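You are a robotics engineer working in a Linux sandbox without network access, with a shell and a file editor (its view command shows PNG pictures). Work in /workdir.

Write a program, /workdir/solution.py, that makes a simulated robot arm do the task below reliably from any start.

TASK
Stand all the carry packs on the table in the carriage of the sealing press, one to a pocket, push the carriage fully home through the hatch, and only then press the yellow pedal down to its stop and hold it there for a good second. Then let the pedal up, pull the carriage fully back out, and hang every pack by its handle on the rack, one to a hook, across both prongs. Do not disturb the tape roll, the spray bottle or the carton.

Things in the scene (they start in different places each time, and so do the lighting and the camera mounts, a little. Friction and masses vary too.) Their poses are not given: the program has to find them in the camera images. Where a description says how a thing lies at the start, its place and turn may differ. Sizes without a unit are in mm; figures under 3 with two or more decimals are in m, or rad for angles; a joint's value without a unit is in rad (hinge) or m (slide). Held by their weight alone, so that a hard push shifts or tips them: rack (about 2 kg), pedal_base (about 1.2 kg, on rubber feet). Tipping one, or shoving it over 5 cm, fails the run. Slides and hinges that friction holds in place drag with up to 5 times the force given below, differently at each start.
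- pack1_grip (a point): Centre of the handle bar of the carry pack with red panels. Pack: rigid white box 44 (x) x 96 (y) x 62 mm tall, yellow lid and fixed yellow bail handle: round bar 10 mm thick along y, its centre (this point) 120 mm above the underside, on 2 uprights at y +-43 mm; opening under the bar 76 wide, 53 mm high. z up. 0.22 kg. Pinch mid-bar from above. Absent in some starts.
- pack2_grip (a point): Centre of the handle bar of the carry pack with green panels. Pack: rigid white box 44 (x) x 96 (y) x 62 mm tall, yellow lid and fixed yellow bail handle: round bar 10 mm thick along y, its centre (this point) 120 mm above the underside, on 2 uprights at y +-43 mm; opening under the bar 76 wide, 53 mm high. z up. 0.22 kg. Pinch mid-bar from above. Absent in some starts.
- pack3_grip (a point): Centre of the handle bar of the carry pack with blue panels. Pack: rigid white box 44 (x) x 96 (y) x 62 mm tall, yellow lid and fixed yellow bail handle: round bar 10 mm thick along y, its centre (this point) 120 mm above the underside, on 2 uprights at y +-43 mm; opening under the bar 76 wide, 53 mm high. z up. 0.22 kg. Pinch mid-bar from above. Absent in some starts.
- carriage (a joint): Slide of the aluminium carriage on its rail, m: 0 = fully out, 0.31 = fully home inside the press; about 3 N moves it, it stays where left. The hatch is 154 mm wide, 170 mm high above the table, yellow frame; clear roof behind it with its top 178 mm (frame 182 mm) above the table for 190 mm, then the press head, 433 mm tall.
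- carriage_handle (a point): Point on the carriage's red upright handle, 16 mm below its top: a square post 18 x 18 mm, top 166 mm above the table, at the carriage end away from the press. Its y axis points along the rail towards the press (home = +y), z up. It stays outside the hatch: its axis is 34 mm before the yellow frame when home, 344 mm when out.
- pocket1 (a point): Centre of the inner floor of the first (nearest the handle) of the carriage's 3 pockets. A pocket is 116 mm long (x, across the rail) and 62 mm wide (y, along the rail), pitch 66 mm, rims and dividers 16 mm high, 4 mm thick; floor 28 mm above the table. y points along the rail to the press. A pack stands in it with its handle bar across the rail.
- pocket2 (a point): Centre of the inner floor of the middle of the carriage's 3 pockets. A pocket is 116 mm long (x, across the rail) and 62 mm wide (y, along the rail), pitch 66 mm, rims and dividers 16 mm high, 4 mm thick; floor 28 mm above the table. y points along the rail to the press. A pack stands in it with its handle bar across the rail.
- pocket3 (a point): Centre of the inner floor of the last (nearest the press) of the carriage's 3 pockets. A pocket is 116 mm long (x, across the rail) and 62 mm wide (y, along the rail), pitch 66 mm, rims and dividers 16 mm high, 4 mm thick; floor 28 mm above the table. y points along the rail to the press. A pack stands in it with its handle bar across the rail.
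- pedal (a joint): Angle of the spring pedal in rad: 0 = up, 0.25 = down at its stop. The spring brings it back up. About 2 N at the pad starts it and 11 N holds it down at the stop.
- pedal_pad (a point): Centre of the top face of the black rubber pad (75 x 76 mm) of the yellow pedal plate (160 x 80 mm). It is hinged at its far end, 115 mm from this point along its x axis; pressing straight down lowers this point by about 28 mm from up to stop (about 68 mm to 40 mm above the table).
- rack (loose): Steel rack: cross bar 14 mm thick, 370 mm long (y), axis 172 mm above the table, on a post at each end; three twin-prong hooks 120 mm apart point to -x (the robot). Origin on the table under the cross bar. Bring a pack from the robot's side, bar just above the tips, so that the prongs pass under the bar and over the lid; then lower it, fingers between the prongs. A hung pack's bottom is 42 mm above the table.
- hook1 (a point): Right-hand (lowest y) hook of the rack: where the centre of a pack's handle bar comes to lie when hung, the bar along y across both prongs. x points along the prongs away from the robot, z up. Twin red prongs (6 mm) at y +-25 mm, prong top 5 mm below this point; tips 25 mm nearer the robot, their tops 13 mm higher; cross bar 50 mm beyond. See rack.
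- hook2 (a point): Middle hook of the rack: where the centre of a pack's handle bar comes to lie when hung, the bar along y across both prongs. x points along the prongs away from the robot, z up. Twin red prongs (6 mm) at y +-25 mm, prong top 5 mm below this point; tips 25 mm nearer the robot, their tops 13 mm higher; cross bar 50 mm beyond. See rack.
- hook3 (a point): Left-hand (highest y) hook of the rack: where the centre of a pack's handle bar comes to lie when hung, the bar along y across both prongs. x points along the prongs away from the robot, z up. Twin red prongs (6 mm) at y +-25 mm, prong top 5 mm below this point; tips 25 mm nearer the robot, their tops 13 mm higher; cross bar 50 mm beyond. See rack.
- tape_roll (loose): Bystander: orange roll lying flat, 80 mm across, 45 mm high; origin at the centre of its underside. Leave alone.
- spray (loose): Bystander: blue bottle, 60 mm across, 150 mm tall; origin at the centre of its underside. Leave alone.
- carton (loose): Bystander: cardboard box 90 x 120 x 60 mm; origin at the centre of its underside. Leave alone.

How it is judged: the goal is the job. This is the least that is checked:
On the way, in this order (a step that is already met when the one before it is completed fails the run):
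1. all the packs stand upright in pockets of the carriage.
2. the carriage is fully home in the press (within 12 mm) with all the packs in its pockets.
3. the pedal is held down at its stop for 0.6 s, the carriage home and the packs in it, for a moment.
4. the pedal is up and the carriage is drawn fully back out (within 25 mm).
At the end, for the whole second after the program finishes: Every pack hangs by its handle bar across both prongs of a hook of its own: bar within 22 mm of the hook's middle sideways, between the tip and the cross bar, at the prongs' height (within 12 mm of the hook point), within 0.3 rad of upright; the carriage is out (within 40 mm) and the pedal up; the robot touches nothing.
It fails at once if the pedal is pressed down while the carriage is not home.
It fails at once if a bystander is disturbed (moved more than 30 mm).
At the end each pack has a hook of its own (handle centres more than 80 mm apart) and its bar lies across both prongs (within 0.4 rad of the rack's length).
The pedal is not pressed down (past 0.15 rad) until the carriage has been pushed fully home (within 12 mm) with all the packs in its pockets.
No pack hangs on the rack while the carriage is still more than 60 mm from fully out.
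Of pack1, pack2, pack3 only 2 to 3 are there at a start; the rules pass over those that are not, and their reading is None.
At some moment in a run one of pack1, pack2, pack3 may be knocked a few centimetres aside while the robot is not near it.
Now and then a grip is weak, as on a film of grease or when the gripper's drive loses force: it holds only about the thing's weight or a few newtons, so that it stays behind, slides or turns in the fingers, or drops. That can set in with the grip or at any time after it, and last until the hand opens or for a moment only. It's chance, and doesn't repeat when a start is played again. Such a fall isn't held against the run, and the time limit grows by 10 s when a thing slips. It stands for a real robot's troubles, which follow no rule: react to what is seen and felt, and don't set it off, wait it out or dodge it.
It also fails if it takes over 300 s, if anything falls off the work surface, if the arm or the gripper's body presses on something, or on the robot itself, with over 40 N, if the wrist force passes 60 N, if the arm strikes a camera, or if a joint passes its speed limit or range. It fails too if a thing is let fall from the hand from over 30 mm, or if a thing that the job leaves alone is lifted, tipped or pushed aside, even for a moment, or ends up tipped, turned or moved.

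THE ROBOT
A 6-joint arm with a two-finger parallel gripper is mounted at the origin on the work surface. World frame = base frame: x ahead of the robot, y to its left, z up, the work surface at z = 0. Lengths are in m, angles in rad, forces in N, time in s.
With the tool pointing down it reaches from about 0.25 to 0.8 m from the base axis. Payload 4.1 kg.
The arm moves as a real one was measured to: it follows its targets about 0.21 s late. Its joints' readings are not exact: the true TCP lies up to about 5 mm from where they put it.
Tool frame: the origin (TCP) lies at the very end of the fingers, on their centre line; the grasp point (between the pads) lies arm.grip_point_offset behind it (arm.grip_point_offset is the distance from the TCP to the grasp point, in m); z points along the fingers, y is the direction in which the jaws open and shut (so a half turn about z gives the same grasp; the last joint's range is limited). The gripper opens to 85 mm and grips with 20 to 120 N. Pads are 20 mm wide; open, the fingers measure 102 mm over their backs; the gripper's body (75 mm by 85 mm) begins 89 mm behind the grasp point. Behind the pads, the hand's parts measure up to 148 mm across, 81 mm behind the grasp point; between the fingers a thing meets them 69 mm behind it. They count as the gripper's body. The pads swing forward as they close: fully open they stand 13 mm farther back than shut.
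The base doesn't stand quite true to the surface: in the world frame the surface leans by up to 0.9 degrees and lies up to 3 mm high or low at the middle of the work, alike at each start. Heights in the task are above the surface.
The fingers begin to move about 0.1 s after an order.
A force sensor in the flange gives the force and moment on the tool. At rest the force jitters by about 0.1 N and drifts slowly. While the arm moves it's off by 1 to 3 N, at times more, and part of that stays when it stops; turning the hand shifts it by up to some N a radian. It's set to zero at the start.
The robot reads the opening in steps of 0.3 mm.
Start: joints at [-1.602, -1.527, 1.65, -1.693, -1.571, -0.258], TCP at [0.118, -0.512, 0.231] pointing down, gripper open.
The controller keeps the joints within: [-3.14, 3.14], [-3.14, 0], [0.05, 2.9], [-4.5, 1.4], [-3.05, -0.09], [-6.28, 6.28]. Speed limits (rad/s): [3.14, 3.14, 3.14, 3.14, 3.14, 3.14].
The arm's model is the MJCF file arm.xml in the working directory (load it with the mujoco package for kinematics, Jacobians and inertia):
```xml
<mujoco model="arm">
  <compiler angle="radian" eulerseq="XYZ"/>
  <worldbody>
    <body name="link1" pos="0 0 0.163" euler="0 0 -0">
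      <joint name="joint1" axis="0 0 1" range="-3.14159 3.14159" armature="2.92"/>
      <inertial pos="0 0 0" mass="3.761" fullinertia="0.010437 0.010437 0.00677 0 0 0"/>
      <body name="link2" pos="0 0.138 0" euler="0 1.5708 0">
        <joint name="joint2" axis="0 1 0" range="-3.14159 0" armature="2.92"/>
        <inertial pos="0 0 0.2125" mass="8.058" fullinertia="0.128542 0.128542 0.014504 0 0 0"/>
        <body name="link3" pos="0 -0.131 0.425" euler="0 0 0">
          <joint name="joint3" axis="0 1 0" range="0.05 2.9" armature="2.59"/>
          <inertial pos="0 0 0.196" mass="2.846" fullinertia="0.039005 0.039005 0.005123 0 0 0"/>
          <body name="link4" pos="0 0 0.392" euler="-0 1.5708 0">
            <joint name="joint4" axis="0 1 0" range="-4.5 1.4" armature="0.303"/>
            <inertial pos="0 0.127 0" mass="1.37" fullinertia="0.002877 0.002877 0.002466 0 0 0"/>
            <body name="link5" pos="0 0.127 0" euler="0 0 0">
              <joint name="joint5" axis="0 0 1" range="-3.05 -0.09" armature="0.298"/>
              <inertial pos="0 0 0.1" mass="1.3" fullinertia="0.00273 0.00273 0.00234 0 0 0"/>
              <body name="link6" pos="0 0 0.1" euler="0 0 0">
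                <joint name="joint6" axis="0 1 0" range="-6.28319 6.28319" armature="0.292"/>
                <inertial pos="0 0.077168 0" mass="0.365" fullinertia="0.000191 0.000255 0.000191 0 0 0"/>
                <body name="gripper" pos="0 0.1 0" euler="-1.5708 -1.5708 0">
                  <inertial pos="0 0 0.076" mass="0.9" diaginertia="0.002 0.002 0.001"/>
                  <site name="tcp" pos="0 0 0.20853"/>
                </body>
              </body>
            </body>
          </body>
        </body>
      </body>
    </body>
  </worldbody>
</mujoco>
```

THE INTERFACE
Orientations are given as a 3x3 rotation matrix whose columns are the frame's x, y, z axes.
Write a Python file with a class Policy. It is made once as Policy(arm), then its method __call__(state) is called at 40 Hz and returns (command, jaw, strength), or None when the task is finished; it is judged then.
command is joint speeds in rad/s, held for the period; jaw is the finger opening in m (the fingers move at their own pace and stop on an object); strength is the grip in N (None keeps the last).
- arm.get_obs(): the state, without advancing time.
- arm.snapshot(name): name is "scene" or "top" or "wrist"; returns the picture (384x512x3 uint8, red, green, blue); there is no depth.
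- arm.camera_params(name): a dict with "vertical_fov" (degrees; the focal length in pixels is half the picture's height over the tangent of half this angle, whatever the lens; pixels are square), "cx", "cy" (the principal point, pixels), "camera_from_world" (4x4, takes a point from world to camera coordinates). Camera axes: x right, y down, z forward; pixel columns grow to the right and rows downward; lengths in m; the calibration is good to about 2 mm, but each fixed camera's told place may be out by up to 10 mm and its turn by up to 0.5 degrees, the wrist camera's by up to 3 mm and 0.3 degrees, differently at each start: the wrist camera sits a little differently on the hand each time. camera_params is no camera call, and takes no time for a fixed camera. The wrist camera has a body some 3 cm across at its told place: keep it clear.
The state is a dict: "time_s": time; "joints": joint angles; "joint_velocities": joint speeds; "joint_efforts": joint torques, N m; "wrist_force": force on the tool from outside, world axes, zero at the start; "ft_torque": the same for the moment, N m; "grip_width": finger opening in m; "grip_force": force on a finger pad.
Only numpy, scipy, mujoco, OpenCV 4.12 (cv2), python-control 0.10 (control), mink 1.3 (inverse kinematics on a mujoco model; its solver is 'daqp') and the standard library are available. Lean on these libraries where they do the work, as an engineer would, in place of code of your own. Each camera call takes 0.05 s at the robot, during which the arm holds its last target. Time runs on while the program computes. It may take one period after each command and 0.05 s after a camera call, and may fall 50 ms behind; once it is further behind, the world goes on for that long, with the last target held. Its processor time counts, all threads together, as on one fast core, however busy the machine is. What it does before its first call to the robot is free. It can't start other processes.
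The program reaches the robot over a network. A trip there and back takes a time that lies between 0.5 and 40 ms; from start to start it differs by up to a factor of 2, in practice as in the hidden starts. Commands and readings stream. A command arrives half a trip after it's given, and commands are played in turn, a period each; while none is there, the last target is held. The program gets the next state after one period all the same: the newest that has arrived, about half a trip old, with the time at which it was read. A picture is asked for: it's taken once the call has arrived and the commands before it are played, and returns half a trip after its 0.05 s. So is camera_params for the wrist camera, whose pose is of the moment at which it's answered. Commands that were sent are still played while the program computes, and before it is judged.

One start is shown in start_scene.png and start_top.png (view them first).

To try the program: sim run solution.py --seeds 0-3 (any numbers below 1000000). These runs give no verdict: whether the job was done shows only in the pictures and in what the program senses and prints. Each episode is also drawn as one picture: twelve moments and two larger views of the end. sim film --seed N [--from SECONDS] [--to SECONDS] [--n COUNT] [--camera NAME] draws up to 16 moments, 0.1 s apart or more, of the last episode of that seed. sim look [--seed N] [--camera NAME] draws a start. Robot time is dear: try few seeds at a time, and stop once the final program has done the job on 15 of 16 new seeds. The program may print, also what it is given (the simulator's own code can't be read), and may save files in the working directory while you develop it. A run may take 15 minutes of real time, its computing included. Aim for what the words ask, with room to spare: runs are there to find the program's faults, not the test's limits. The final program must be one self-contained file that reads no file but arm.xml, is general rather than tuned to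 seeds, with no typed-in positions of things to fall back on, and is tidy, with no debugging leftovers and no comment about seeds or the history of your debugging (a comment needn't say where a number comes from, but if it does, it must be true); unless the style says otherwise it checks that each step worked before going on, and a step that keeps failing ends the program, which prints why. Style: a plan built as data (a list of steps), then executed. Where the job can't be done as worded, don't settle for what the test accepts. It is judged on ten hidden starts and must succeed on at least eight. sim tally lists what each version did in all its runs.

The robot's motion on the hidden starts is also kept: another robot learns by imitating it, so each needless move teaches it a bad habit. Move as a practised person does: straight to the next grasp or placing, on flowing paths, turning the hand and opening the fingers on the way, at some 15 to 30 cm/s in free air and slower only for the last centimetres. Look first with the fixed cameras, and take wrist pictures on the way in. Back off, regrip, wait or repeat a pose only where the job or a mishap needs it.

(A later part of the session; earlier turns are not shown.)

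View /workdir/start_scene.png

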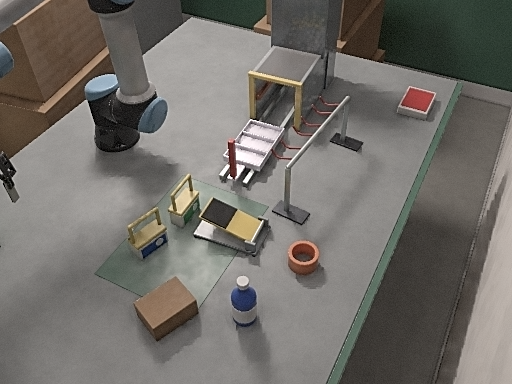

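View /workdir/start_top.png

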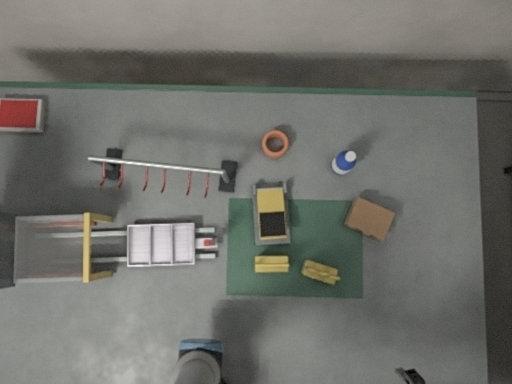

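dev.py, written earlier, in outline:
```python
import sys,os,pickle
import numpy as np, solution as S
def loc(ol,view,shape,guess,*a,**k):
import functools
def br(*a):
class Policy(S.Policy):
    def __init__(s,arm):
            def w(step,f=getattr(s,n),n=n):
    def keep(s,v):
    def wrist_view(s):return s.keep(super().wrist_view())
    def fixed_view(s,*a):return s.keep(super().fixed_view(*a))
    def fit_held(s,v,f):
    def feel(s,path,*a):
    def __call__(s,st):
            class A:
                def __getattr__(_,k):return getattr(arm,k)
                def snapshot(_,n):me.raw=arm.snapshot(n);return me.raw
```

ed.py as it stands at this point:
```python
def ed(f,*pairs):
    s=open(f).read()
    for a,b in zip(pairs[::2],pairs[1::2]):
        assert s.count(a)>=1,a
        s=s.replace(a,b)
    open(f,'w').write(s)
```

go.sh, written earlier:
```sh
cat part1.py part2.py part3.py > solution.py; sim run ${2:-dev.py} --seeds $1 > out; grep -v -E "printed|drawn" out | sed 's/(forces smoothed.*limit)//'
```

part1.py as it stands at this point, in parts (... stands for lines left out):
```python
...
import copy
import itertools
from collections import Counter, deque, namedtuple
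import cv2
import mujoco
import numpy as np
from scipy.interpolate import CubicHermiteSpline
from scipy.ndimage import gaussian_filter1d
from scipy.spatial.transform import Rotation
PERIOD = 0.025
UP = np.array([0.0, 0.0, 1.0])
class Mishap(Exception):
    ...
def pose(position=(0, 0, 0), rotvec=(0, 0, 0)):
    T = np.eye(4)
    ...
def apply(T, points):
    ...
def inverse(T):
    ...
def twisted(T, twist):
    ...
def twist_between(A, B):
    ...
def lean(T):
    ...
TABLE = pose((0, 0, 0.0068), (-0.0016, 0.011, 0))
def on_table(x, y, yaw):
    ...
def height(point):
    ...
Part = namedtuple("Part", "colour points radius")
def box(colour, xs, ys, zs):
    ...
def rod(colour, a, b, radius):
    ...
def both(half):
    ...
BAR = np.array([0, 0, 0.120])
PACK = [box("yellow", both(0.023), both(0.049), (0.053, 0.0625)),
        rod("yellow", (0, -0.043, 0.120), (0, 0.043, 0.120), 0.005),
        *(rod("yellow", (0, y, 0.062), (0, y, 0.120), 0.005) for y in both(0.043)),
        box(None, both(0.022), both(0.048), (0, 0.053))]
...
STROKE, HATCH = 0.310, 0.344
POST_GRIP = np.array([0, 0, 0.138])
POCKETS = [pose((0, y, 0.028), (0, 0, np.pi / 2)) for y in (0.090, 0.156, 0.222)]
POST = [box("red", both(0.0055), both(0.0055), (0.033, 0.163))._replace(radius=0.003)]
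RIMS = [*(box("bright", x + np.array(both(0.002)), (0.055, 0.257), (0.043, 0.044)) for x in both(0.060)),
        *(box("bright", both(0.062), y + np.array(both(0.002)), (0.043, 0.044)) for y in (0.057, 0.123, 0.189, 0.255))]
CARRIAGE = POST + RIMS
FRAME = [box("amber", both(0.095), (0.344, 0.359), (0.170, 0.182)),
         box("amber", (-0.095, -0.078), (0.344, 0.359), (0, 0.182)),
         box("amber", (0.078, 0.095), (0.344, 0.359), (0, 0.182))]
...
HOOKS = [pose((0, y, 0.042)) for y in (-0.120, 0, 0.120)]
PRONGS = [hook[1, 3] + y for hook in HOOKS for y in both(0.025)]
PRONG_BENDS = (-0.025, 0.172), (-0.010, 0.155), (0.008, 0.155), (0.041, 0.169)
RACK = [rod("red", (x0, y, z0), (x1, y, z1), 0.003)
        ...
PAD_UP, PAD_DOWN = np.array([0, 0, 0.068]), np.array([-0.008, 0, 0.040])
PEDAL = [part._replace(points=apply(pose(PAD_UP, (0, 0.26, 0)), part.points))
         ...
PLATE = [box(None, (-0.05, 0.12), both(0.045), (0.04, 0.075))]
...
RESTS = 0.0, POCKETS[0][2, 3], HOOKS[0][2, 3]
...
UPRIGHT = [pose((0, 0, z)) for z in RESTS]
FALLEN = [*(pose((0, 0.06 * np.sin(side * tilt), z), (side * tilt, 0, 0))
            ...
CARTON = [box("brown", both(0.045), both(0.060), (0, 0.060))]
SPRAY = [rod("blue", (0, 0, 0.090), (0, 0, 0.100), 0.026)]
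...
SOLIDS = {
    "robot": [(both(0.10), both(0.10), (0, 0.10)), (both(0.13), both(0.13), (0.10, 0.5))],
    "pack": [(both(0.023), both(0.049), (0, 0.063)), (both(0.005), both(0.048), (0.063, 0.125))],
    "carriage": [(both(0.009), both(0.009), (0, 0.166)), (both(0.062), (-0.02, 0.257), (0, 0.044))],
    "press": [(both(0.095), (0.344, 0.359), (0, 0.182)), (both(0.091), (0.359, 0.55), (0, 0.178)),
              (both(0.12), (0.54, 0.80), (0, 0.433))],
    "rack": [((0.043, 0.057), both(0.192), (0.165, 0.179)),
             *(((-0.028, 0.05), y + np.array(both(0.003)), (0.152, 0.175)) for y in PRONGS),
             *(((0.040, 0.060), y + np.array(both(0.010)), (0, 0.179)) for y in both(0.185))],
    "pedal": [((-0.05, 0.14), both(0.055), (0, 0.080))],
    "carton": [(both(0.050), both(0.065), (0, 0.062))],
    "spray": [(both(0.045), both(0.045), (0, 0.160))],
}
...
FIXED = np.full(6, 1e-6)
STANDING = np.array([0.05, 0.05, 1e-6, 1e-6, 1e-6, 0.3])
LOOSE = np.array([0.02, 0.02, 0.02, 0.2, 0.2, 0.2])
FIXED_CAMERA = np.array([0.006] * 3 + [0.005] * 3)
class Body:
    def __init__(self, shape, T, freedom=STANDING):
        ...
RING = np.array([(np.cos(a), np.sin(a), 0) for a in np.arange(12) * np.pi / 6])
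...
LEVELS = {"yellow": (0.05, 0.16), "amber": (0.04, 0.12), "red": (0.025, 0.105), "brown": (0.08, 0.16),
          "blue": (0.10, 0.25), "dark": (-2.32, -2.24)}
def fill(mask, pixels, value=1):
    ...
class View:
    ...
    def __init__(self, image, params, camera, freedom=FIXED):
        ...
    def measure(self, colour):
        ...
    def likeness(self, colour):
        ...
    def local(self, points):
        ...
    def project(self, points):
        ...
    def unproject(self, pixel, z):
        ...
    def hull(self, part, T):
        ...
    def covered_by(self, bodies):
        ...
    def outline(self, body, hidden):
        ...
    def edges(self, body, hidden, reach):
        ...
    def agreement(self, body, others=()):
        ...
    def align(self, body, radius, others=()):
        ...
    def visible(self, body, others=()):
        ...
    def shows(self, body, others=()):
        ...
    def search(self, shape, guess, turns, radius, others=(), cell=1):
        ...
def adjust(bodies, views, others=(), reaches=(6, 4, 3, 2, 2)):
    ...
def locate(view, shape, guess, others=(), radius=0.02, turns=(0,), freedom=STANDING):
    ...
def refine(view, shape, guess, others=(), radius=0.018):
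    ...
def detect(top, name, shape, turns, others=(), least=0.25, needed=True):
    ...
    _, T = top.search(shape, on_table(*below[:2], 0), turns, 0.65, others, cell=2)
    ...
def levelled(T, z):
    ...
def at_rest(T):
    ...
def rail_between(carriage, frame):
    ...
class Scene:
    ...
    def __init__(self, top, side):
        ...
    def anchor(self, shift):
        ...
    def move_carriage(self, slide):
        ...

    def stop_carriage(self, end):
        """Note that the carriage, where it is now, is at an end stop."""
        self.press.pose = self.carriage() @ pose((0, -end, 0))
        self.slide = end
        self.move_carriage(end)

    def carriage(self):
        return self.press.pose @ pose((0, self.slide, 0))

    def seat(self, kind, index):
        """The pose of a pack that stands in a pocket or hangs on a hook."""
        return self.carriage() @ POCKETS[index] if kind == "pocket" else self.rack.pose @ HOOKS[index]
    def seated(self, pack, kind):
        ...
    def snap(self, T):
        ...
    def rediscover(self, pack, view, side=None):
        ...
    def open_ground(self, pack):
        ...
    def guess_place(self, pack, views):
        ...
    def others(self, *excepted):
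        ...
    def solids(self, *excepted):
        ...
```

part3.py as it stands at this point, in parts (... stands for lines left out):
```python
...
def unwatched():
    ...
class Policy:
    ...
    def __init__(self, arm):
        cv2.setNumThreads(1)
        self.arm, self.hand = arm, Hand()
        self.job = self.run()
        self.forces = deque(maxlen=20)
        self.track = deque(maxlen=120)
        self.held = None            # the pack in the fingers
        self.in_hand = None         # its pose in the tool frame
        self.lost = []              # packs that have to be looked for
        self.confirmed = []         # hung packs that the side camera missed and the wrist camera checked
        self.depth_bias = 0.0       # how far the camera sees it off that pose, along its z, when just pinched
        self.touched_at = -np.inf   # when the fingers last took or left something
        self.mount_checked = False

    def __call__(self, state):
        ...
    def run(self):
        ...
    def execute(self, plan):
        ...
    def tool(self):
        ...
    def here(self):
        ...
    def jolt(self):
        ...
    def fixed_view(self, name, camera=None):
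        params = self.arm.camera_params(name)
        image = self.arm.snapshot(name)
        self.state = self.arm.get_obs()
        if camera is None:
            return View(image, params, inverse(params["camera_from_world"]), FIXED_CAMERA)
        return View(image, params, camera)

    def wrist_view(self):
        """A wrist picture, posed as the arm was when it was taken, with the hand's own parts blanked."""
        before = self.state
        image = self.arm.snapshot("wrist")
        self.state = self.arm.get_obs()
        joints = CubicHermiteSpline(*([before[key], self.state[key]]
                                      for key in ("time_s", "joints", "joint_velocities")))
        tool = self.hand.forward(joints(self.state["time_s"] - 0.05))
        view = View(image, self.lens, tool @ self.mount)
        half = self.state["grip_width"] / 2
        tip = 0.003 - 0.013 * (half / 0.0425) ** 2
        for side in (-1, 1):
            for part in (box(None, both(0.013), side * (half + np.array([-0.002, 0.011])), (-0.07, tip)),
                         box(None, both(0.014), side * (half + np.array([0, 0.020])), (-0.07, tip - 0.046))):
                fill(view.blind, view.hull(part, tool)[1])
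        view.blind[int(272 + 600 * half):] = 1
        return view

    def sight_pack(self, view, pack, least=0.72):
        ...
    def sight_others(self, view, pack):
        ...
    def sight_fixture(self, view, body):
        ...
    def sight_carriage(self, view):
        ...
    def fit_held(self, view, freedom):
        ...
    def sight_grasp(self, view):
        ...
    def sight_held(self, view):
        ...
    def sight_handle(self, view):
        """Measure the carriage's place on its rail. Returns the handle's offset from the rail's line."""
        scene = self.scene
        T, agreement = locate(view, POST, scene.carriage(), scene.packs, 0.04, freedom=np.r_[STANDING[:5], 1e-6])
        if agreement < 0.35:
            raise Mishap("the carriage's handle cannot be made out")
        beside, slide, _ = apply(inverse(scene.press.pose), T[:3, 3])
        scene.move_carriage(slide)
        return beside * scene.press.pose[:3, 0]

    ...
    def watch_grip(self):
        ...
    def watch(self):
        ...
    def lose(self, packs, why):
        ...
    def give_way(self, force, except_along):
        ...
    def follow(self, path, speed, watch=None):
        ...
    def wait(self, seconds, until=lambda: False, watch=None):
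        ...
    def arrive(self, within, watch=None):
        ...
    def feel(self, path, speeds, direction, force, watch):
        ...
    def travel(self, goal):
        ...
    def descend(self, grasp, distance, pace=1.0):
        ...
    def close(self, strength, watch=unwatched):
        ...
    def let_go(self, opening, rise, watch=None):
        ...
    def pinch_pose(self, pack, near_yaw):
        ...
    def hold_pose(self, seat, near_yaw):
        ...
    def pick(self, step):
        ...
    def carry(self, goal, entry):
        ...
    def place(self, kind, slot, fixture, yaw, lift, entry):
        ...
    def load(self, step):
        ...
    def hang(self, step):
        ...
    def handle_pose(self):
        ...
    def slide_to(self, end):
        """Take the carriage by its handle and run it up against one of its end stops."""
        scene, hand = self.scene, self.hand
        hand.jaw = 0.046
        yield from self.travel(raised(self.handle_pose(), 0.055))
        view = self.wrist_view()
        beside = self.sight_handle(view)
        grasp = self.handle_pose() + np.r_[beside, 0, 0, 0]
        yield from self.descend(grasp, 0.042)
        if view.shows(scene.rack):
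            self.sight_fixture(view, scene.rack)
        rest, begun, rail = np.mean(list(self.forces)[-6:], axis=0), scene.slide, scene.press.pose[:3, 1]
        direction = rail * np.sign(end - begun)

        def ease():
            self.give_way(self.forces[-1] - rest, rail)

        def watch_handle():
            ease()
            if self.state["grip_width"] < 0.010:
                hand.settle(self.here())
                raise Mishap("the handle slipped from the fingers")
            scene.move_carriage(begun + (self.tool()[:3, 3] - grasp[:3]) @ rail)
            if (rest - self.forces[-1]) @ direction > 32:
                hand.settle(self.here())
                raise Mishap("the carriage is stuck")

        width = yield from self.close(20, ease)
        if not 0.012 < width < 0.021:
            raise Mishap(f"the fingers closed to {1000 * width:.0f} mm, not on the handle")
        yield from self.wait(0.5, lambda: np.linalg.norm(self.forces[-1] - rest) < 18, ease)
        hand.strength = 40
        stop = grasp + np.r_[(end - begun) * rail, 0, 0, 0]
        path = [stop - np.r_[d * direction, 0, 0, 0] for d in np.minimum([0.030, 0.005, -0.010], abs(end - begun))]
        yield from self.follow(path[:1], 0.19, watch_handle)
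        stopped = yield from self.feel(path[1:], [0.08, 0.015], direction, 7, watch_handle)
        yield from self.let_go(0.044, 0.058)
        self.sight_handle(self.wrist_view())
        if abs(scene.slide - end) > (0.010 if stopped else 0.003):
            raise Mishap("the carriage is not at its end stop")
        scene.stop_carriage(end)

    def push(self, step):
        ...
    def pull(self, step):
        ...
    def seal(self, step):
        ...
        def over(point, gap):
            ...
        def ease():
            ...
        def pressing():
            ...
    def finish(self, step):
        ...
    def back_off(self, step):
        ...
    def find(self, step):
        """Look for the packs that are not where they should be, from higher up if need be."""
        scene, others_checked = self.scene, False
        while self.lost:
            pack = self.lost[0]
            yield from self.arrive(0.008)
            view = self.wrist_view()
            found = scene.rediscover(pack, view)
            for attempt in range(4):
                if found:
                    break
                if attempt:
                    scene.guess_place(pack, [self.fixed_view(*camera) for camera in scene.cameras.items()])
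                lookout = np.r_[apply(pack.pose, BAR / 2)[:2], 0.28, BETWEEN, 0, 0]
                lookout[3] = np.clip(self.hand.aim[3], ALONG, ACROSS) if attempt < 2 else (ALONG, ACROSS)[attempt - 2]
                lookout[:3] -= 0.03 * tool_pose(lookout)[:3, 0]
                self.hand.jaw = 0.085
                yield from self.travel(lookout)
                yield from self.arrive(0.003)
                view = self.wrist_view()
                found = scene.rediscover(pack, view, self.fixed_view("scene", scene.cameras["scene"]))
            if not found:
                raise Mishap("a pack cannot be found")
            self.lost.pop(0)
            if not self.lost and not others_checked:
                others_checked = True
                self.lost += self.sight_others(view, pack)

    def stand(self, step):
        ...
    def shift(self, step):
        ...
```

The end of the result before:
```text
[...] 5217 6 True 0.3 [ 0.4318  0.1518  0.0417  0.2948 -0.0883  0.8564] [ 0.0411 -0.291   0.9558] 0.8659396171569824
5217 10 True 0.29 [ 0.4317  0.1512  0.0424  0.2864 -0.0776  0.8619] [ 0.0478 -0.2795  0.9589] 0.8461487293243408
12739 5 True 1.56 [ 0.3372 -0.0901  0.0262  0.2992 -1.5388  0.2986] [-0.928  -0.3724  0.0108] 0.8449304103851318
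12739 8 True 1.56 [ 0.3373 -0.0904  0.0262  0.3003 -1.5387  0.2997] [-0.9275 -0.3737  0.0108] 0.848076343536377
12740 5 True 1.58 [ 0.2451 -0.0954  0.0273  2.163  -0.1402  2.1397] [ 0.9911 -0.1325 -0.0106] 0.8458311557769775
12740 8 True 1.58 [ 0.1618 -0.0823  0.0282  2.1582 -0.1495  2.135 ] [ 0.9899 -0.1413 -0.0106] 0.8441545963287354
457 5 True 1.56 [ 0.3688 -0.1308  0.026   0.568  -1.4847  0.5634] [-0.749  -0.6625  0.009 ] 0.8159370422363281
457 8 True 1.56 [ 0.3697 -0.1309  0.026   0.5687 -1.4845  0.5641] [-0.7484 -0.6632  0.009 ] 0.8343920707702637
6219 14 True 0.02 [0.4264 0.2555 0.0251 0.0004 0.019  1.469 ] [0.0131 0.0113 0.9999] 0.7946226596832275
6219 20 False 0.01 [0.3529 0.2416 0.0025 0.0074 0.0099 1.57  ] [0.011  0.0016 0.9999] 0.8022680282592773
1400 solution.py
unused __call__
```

```bash
cd /workdir && cat > hslip.py <<'E'
import sys;sys.path.insert(0,'/workdir')
import dev,numpy as np,solution as S
class Policy(dev.Policy):
    """Loosens the grip on the carriage's handle once on each stroke."""
    rng=np.random.default_rng();due=None;seen=set()
    def __call__(s,st):
        r=super().__call__(st)
        if r is None:return r
        t=st['time_s']
        if r[2]==40 and s.scene.sealed not in s.seen and r[1]==0 and .012<st['grip_width']<.02 and not s.held and s.hand.aim[2]>.1 and st['grip_force']>5:
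            s.seen.add(s.scene.sealed);s.due=t+s.rng.uniform(0,1.8);s.len=s.rng.choice([.15,.6])
        if s.due and s.due<t<s.due+s.len:return r[0],.0185,r[2]
        return r
E
sh go.sh 40-42 hslip.py
```

```text
seed 40: ran (52.55 s, 0.31 s of it while the program computed)
  peaks : {'wrist_N': 28.17, 'joint_speed': 0.53}
    id 22529
    29.0 s: push: the handle slipped from the fingers.
    31.7 s: push: the carriage is not at its end stop.
    34.4 s: push: the carriage is not at its end stop.
    48.8 s: pull: the handle slipped from the fingers.
    49.4 s: pull: the carriage's handle cannot be made out.
    50.0 s: pull: the carriage's handle cannot be made out.
    50.7 s: pull: the carriage's handle cannot be made out.
    51.2 s: pull: the carriage's handle cannot be made out.
    Stopped: pull failed 5 times, at last because the carriage's handle cannot be made out.
seed 41: ran (26.49 s, 0.32 s of it while the program computed)
  peaks : {'wrist_N': 29.04, 'joint_speed': 0.53}
    id 22530
    21.2 s: push: the handle slipped from the fingers.
    23.1 s: push: the fingers closed to 0 mm, not on the handle.
    23.9 s: push: the carriage's handle cannot be made out.
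    24.6 s: push: the carriage's handle cannot be made out.
    25.2 s: push: the carriage's handle cannot be made out.
    Stopped: push failed 5 times, at last because the carriage's handle cannot be made out.
seed 42: ran (70.49 s, 0.33 s of it while the program computed)
  peaks : {'wrist_N': 26.84, 'joint_speed': 0.55}
    id 22533
    28.6 s: push: the handle slipped from the fingers.
    45.0 s: pull: the carriage is not at its end stop.
    47.5 s: pull: the carriage is not at its end stop.
    Done: 3 packs sealed and hung.
3 run
```

```bash
cd /workdir && for i in 22529 22530 22533; do python rd.py $i | awk '/ push | pull /{f=1} / pick /{f=0} f' ; echo; done; python rd.py 22530 p "range(9,16)"; cp m.png m2.png;  python rd.py 22529 p "range(14,28)"
```

View /workdir/m.png

View /workdir/m2.png

```text
25.0 push  None
   route len=0.23 room=22 ends=22,54 zmax=0.222
   pic14 post ag=0.80 d=[-0.  -2.1  0.  -0.   0.  -0. ]
29.0 s: push: the handle slipped from the fingers.
29.0 back_off  None
29.4 find  None
29.4 push  None
   route len=0.01 room=17 ends=17,28 zmax=0.195
   pic15 post ag=0.48 d=[ -1.9 -33.    0.1   0.    0.    0. ]
   31.15 feel True to-end=[ -7.1 -77.3   0.9]
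   pic16 post ag=0.85 d=[ 0.9  8.6 -0.  -0.  -0.   0. ]
31.7 s: push: the carriage is not at its end stop.
31.7 back_off  None
32.1 find  None
32.1 push  None
   route len=0.02 room=29 ends=42,29 zmax=0.210
   pic17 post ag=0.83 d=[ 0.5 -0.3 -0.  -0.   0.   0. ]
   33.85 feel True to-end=[ -6.  -61.1   0.8]
   pic18 post ag=0.85 d=[ 1.1  9.3 -0.  -0.  -0.   0. ]
34.4 s: push: the carriage is not at its end stop.
34.4 back_off  None
34.8 find  None
34.8 push  None
   route len=0.02 room=29 ends=42,29 zmax=0.210
   pic19 post ag=0.83 d=[ 0.5  0.5 -0.  -0.   0.   0. ]
   37.17 feel True to-end=[ -2.2 -11.7   0.7]
   pic20 post ag=0.84 d=[ 0.5 -1.1  0.  -0.  -0.   0. ]
37.7 seal  None
   route len=0.48 room=21 ends=21,62 zmax=0.198
   pic21 pedal ag=0.79 d=[-1.9 -9.5 -0.  -0.   0.  -4.9]
   pic22 pedal ag=1.00 d=[-0.3  4.4 -0.  -0.   0.  -5.3]
43.5 pull  None
   route len=0.49 room=42 ends=72,45 zmax=0.229
   pic23 post ag=0.84 d=[ 0.8  1.3 -0.   0.  -0.   0. ]
   pic23 rack ag=0.88 d=[-1.5 -3.8 -0.  -0.   0.  -2.8]
48.8 s: pull: the handle slipped from the fingers.
48.8 back_off  None
49.3 find  None
49.3 pull  None
   route len=0.01 room=18 ends=18,27 zmax=0.195
   pic24 post ag=0.00 d=[28.8 17.  -0.3  0.   0.   0. ]
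49.4 s: pull: the carriage's handle cannot be made out.
49.4 back_off  None
49.8 find  None
49.8 pull  None
   route len=0.02 room=27 ends=50,27 zmax=0.218
   pic25 post ag=0.00 d=[34.3 19.  -0.4  0.   0.   0. ]
50.0 s: pull: the carriage's handle cannot be made out.
50.0 back_off  None
50.4 find  None
50.4 pull  None
   route len=0.04 room=27 ends=72,27 zmax=0.240
   pic26 post ag=0.00 d=[35.8 30.3 -0.4  0.   0.   0. ]
50.7 s: pull: the carriage's handle cannot be made out.
50.7 back_off  None
50.9 find  None
50.9 pull  None
   route len=0.04 room=27 ends=72,27 zmax=0.240
   pic27 post ag=0.00 d=[36.5 30.8 -0.5  0.   0.   0. ]
51.2 s: pull: the carriage's handle cannot be made out.
Stopped: pull failed 5 times, at last because the carriage's handle cannot be made out.

17.6 push  None
   route len=0.23 room=22 ends=22,54 zmax=0.221
   pic10 post ag=0.98 d=[-3.   0.3  0.  -0.   0.  -0. ]
   pic10 rack ag=0.99 d=[-0.3 -4.1  0.   0.  -0.  -3.2]
21.2 s: push: the handle slipped from the fingers.
21.2 back_off  None
21.6 find  None
21.6 push  None
   route len=0.01 room=17 ends=17,28 zmax=0.196
   pic11 post ag=0.72 d=[18.8 36.1 -0.3 -0.   0.  -0. ]
23.1 s: push: the fingers closed to 0 mm, not on the handle.
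23.1 back_off  None
23.6 find  None
23.6 push  None
   route len=0.03 room=17 ends=17,33 zmax=0.200
   pic12 post ag=0.14 d=[-13.6   5.6   0.3   0.    0.   -0. ]
23.9 s: push: the carriage's handle cannot be made out.
23.9 back_off  None
24.3 find  None
24.3 push  None
   route len=0.03 room=32 ends=61,32 zmax=0.229
   pic13 post ag=0.00 d=[-41.9  24.    0.4  -0.    0.    0. ]
24.6 s: push: the carriage's handle cannot be made out.
24.6 back_off  None
24.9 find  None
24.9 push  None
   route len=0.04 room=31 ends=64,31 zmax=0.240
   pic14 post ag=0.00 d=[38.5 42.1 -0.5  0.   0.   0. ]
25.2 s: push: the carriage's handle cannot be made out.
Stopped: push failed 5 times, at last because the carriage's handle cannot be made out.

25.3 push  None
   route len=0.23 room=23 ends=23,54 zmax=0.222
   pic14 post ag=1.00 d=[-1.5 -0.3  0.  -0.   0.  -0. ]
   pic14 rack ag=1.00 d=[-1.2 -4.7 -0.  -0.  -0.   1. ]
28.6 s: push: the handle slipped from the fingers.
28.6 back_off  None
29.1 find  None
29.1 push  None
   route len=0.01 room=17 ends=17,28 zmax=0.196
   pic15 post ag=1.00 d=[ -0.7 -33.4   0.1  -0.    0.    0. ]
   32.26 feel True to-end=[  0.  -11.7   0.1]
   pic16 post ag=0.89 d=[-1.5 -0.4  0.  -0.   0.   0. ]
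32.8 seal  None
   route len=0.59 room=22 ends=22,52 zmax=0.197
   pic17 pedal ag=1.00 d=[-2.6 -4.7  0.  -0.  -0.  -6.7]
   pic18 pedal ag=1.00 d=[-0.   1.9  0.  -0.  -0.  -2. ]
39.0 pull  None
   route len=0.60 room=36 ends=38,45 zmax=0.229
   pic19 post ag=0.98 d=[-1.3 -0.4  0.  -0.   0.   0. ]
   pic19 rack ag=1.00 d=[-1.6  0.6  0.   0.  -0.  -0.1]
   44.46 feel True to-end=[-1.4 32.4  1.2]
   pic20 post ag=0.90 d=[-1.7  7.7 -0.  -0.   0.   0. ]
45.0 s: pull: the carriage is not at its end stop.
45.0 back_off  None
45.4 find  None
45.4 pull  None
   route len=0.02 room=29 ends=42,29 zmax=0.210
   pic21 post ag=0.97 d=[-1.6  0.5  0.  -0.   0.   0. ]
   pic21 rack ag=1.00 d=[ 2.3 -0.3  0.  -0.  -0.  -0.3]
   46.91 feel True to-end=[-1.2 40.4  0.5]
   pic22 post ag=0.96 d=[-1.5 -1.5  0.  -0.   0.  -0. ]
47.5 s: pull: the carriage is not at its end stop.
47.5 back_off  None
47.9 find  None
47.9 pull  None
   route len=0.01 room=27 ends=42,27 zmax=0.210
   pic23 post ag=0.98 d=[-1.5 -0.2  0.  -0.   0.   0. ]
   pic23 rack ag=1.00 d=[-0.9 -0.2  0.  -0.  -0.  -0.1]
   50.20 feel True to-end=[-0.6  9.2  0.7]
   pic24 post ag=0.91 d=[-1.5  0.4  0.  -0.   0.   0. ]

Traceback (most recent call last):
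  File "/workdir/rd.py", line 30, in <module>
    idx=eval(sys.argv[3]) if len(sys.argv)>3 else range(2,len(R['pic']));pics(R,idx,*((1,4) if len(idx)>6 else (1.5,2)))
                                                                         ~~~~^^^^^^^^^^^^^^^^^^^^^^^^^^^^^^^^^^^^^^^^^^^
  File "/workdir/rd.py", line 18, in pics
    im=draw(view(R['pic'][i]),[S.Body([S.Part(*p) for p in l[2]],l[4]) for l in R['loc'] if l[0]==i and (l[1]=='found' or not any(m[0]==i and m[1]=='found' for m in R['loc']))],2)
                 ~~~~~~~~^^^
IndexError: list index out of range
```

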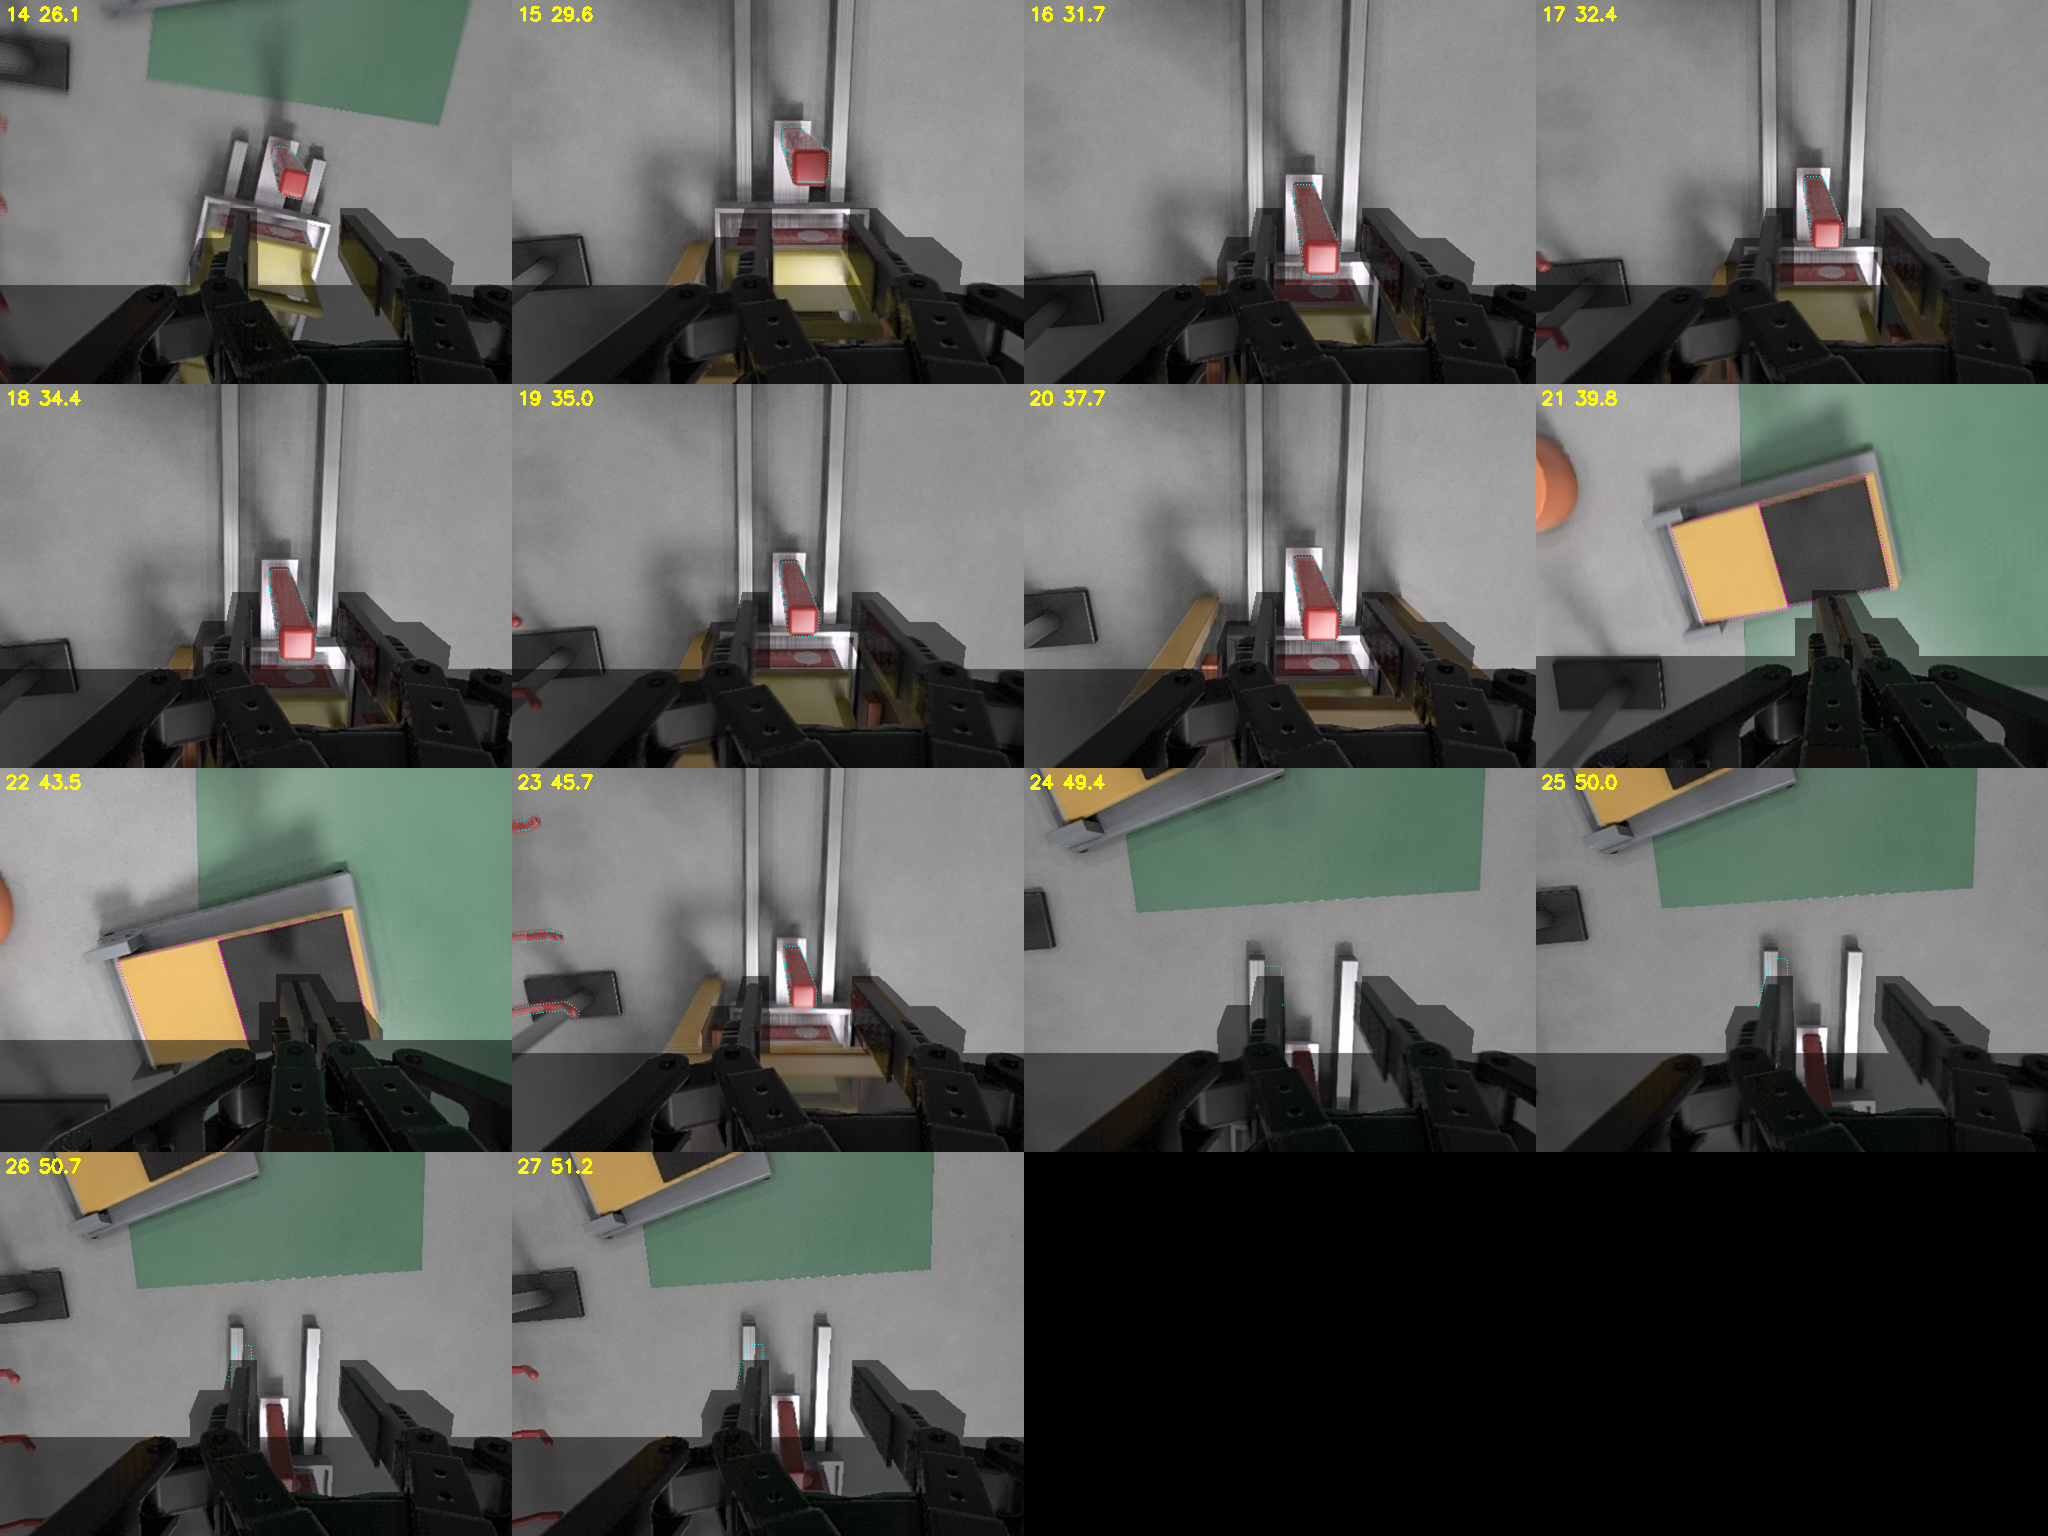

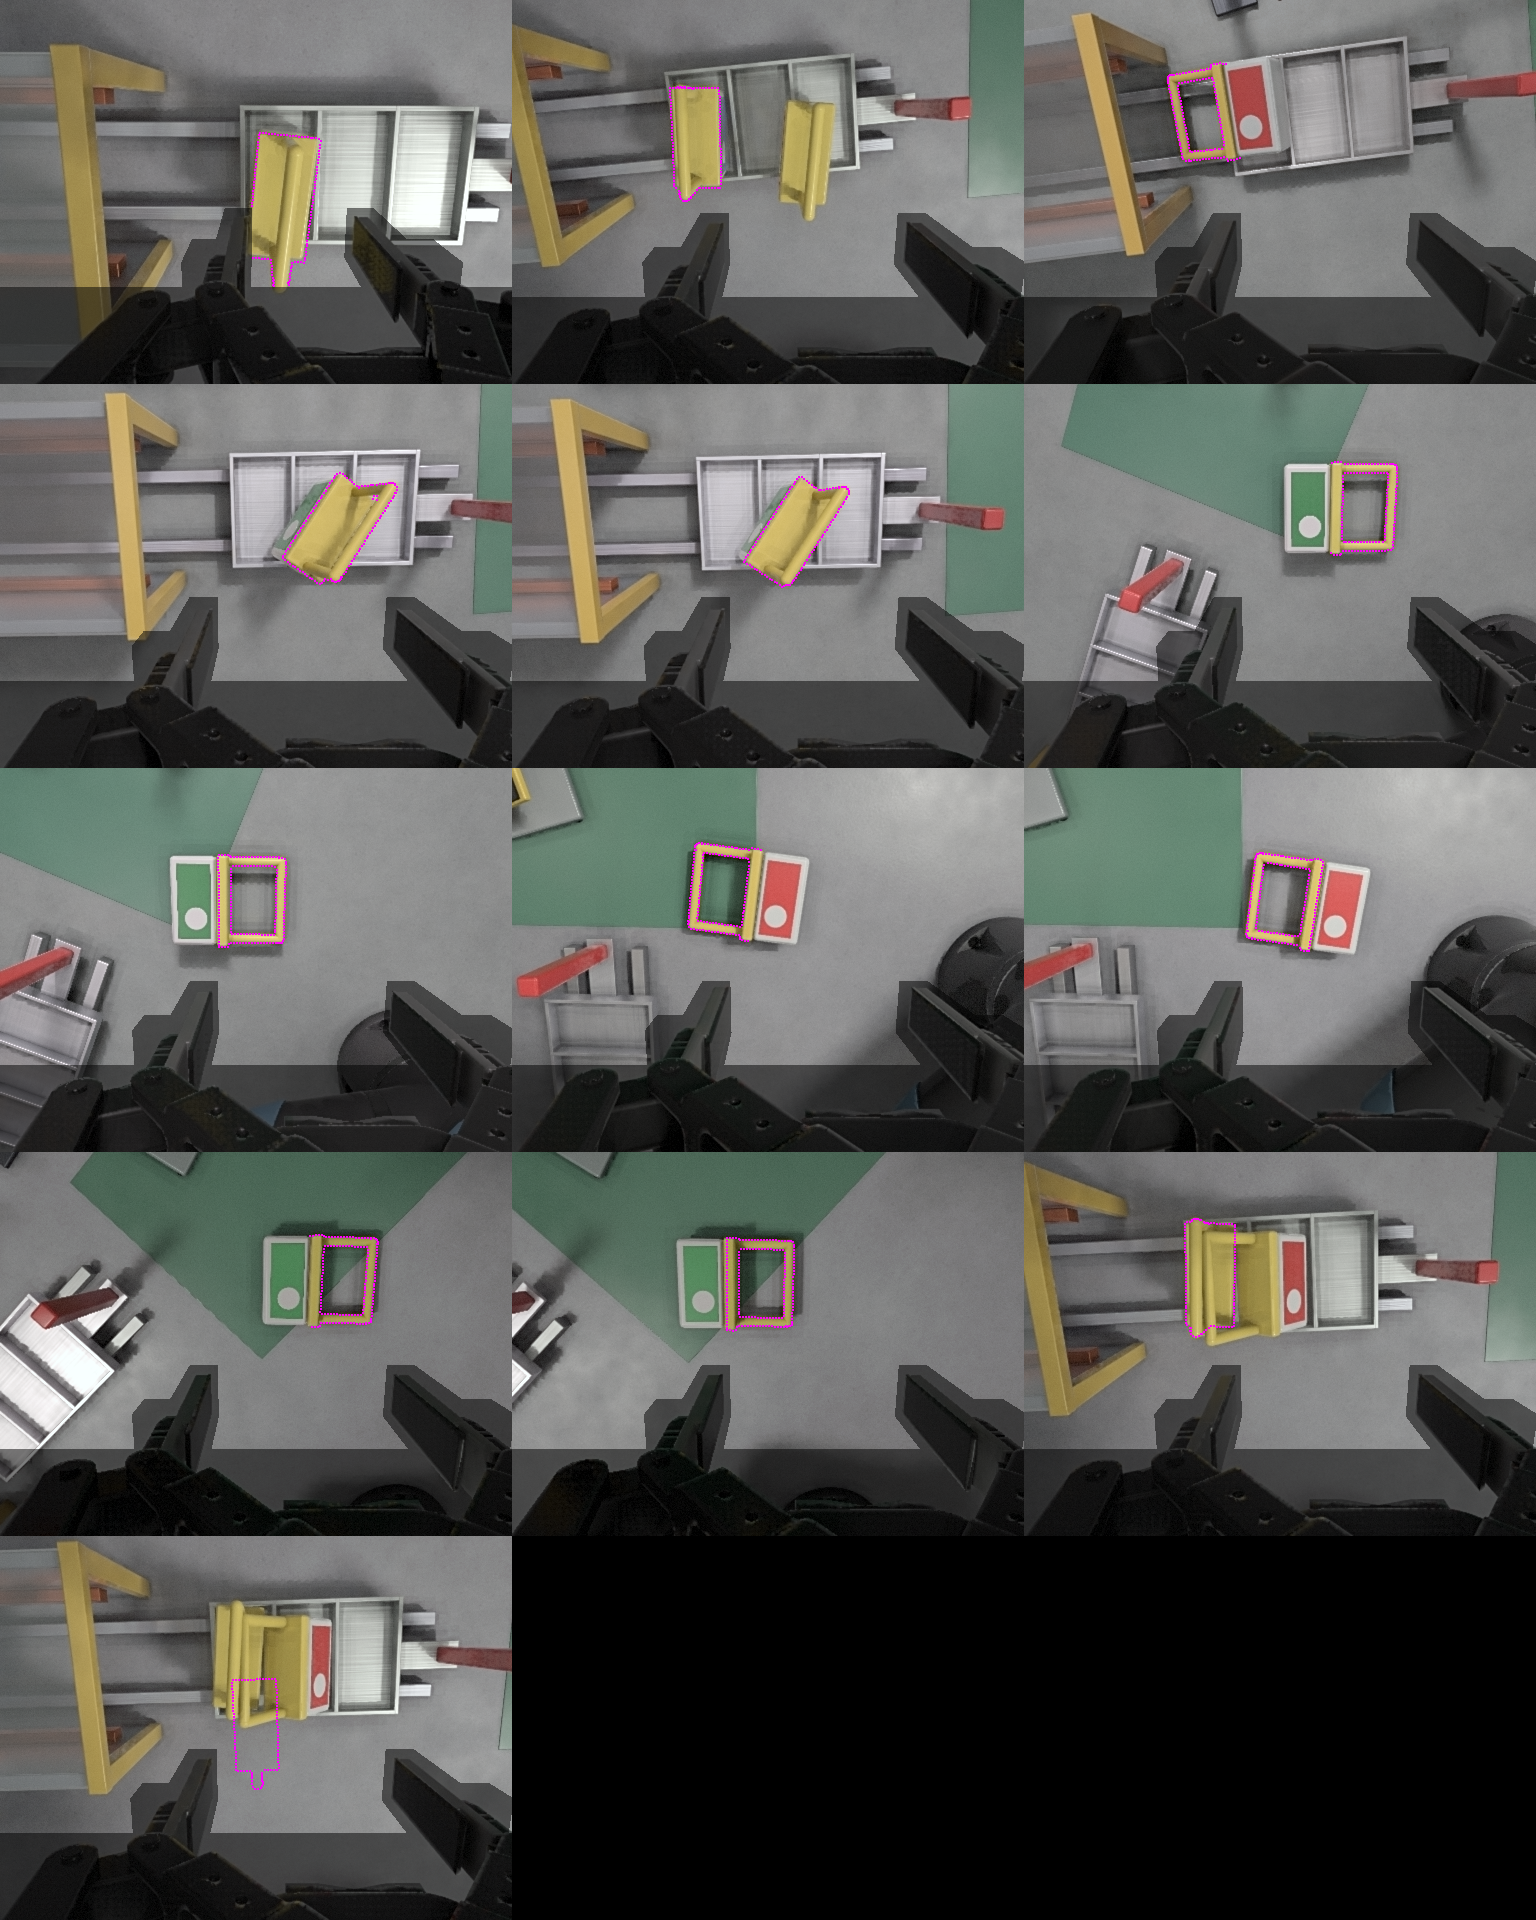

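```bash
cd /workdir && cat > e.py <<'E'
from ed import ed
ed('part1.py','''    def carriage(self):''','''    def rediscover_carriage(self, views):
        """Find the carriage's handle anywhere along the rail."""
        def score(slide):
            return sum(view.search(POST, self.press.pose @ pose((0, slide, 0)), [0], 0.006)[0] for view in views)

        self.move_carriage(max(np.linspace(0.001, STROKE - 0.001, 40), key=score))

    def carriage(self):''')
ed('part3.py','''scene.packs, 0.04, freedom=np.r_[STANDING[:5], 1e-6])
        if agreement < 0.35:
            raise Mishap("the carriage's handle cannot be made out")
        beside, slide, _ = apply(inverse(scene.press.pose), T[:3, 3])
''','''scene.packs, 0.03, freedom=np.r_[STANDING[:5], 1e-6])
        beside, slide, _ = apply(inverse(scene.press.pose), T[:3, 3])
        if agreement < 0.35 or abs(beside) > 0.012:
            raise Mishap("the carriage's handle cannot be made out")
''','''        hand.jaw = 0.046
''','''        hand.jaw, self.handle_lost = 0.046, True
''','''        path = [stop - np.r_[d * direction, 0, 0, 0] for d in np.minimum([0.030, 0.005, -0.010], abs(end - begun))]
        yield from self.follow(path[:1], 0.19, watch_handle)
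        stopped = yield from self.feel(path[1:], [0.08, 0.015], direction, 7, watch_handle)
''','''        # The first leg takes a second or more, so that the rail's drag is steady when the stop is felt for.
        half = abs(end - begun) / 2
        path = [stop - np.r_[d * direction, 0, 0, 0] for d in np.minimum([0.030, 0.005, -0.010], half)]
        speed = np.clip(max(2 * half - 0.030, half), 0.002, 0.19)
        yield from self.follow(path[:1], speed, watch_handle)
        stopped = yield from self.feel(path[1:], [np.clip(speed, 0.015, 0.08), 0.015], direction, 7, watch_handle)
''','''        self.sight_handle(self.wrist_view())
        if abs''','''        self.sight_handle(self.wrist_view())
        self.handle_lost = False
        if abs''','''        """Look for the packs that are not where they should be, from higher up if need be."""
        scene, others_checked = self.scene, False
''','''        """Look for the handle or the packs that are not where they should be, from higher up if need be."""
        scene, others_checked = self.scene, False
        if self.handle_lost:
            yield from self.arrive(0.008)
            scene.rediscover_carriage([self.wrist_view(), *self.fixed_views()])
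            self.handle_lost = False
''',"[self.fixed_view(*camera) for camera in scene.cameras.items()]","self.fixed_views()",
'''    def wrist_view(self):''','''    def fixed_views(self):
        return [self.fixed_view(*camera) for camera in self.scene.cameras.items()]

    def wrist_view(self):''',
'''        self.confirmed = [] ''','''        self.handle_lost = False    # whether the carriage has to be looked for
        self.confirmed = [] ''')
E
python e.py; sh go.sh 40-42 hslip.py;  for i in $(grep -o "id [0-9]*" out | cut -c4-); do python rd.py $i | awk '/ push | pull /{f=1} / pick /{f=0} f' |grep -E "post|feel|s:"; echo; done
```

```text
seed 40: ran (65.42 s, 0.4 s of it while the program computed)
  peaks : {'wrist_N': 27.69, 'joint_speed': 0.54}
    id 29361
    40.8 s: pull: the handle slipped from the fingers.
    Done: 3 packs sealed and hung.
seed 41: ran (56.47 s, 0.49 s of it while the program computed)
  peaks : {'wrist_N': 27.97, 'joint_speed': 0.55}
    id 29362
    21.1 s: push: the handle slipped from the fingers.
    36.9 s: pull: the handle slipped from the fingers.
    Done: 2 packs sealed and hung.
seed 42: ran (71.73 s, 0.5 s of it while the program computed)
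  peaks : {'wrist_N': 26.49, 'joint_speed': 0.55}
    id 29365
    29.6 s: push: the handle slipped from the fingers.
    46.7 s: pull: the handle slipped from the fingers.
    Done: 3 packs sealed and hung.
3 run
   pic14 post ag=0.84 d=[-0.1 -1.9  0.  -0.   0.  -0. ]
   29.98 feel True to-end=[-1.4 -5.9  0.6]
   pic15 post ag=0.86 d=[-0. -7.  0. -0. -0. -0.]
   pic18 post ag=0.84 d=[ 0.7  2.2 -0.  -0.  -0.   0. ]
40.8 s: pull: the handle slipped from the fingers.
   pic22 post ag=0.88 d=[ 0.4 -0.4  0.  -0.   0.   0. ]
   45.43 feel True to-end=[-1.1 10.4  1.2]
   pic23 post ag=0.83 d=[-0.2 -0.  -0.  -0.   0.  -0. ]

   pic10 post ag=0.98 d=[-2.9  0.3  0.  -0.   0.  -0. ]
21.1 s: push: the handle slipped from the fingers.
   pic14 post ag=0.89 d=[-2.9 -8.3  0.1 -0.   0.  -0. ]
   26.00 feel True to-end=[  0.9 -12.4   0.1]
   pic15 post ag=0.80 d=[-3.5 -0.5  0.  -0.   0.   0. ]
   pic18 post ag=0.93 d=[-3.3  0.   0.  -0.   0.   0. ]
36.9 s: pull: the handle slipped from the fingers.
   pic22 post ag=0.98 d=[-3.5  5.4  0.  -0.   0.   0. ]
   42.31 feel True to-end=[0.5 9.  1.5]
   pic23 post ag=0.83 d=[-3.4  1.2  0.  -0.   0.   0. ]

   pic14 post ag=0.98 d=[-1.5 -0.3  0.  -0.   0.  -0. ]
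29.6 s: push: the handle slipped from the fingers.
   pic18 post ag=0.96 d=[-1.7  5.3  0.  -0.   0.   0. ]
   34.42 feel True to-end=[  0.  -12.1   0.4]
   pic19 post ag=0.95 d=[-1.4 -0.4  0.  -0.   0.   0. ]
   pic22 post ag=1.00 d=[-1.3 -0.1  0.  -0.   0.   0. ]
46.7 s: pull: the handle slipped from the fingers.
   pic26 post ag=1.00 d=[-1.7 10.9 -0.  -0.   0.   0. ]
   51.53 feel True to-end=[-0.7 10.3  0.9]
   pic27 post ag=0.88 d=[-1.5 -0.2  0.  -0.   0.   0. ]
```

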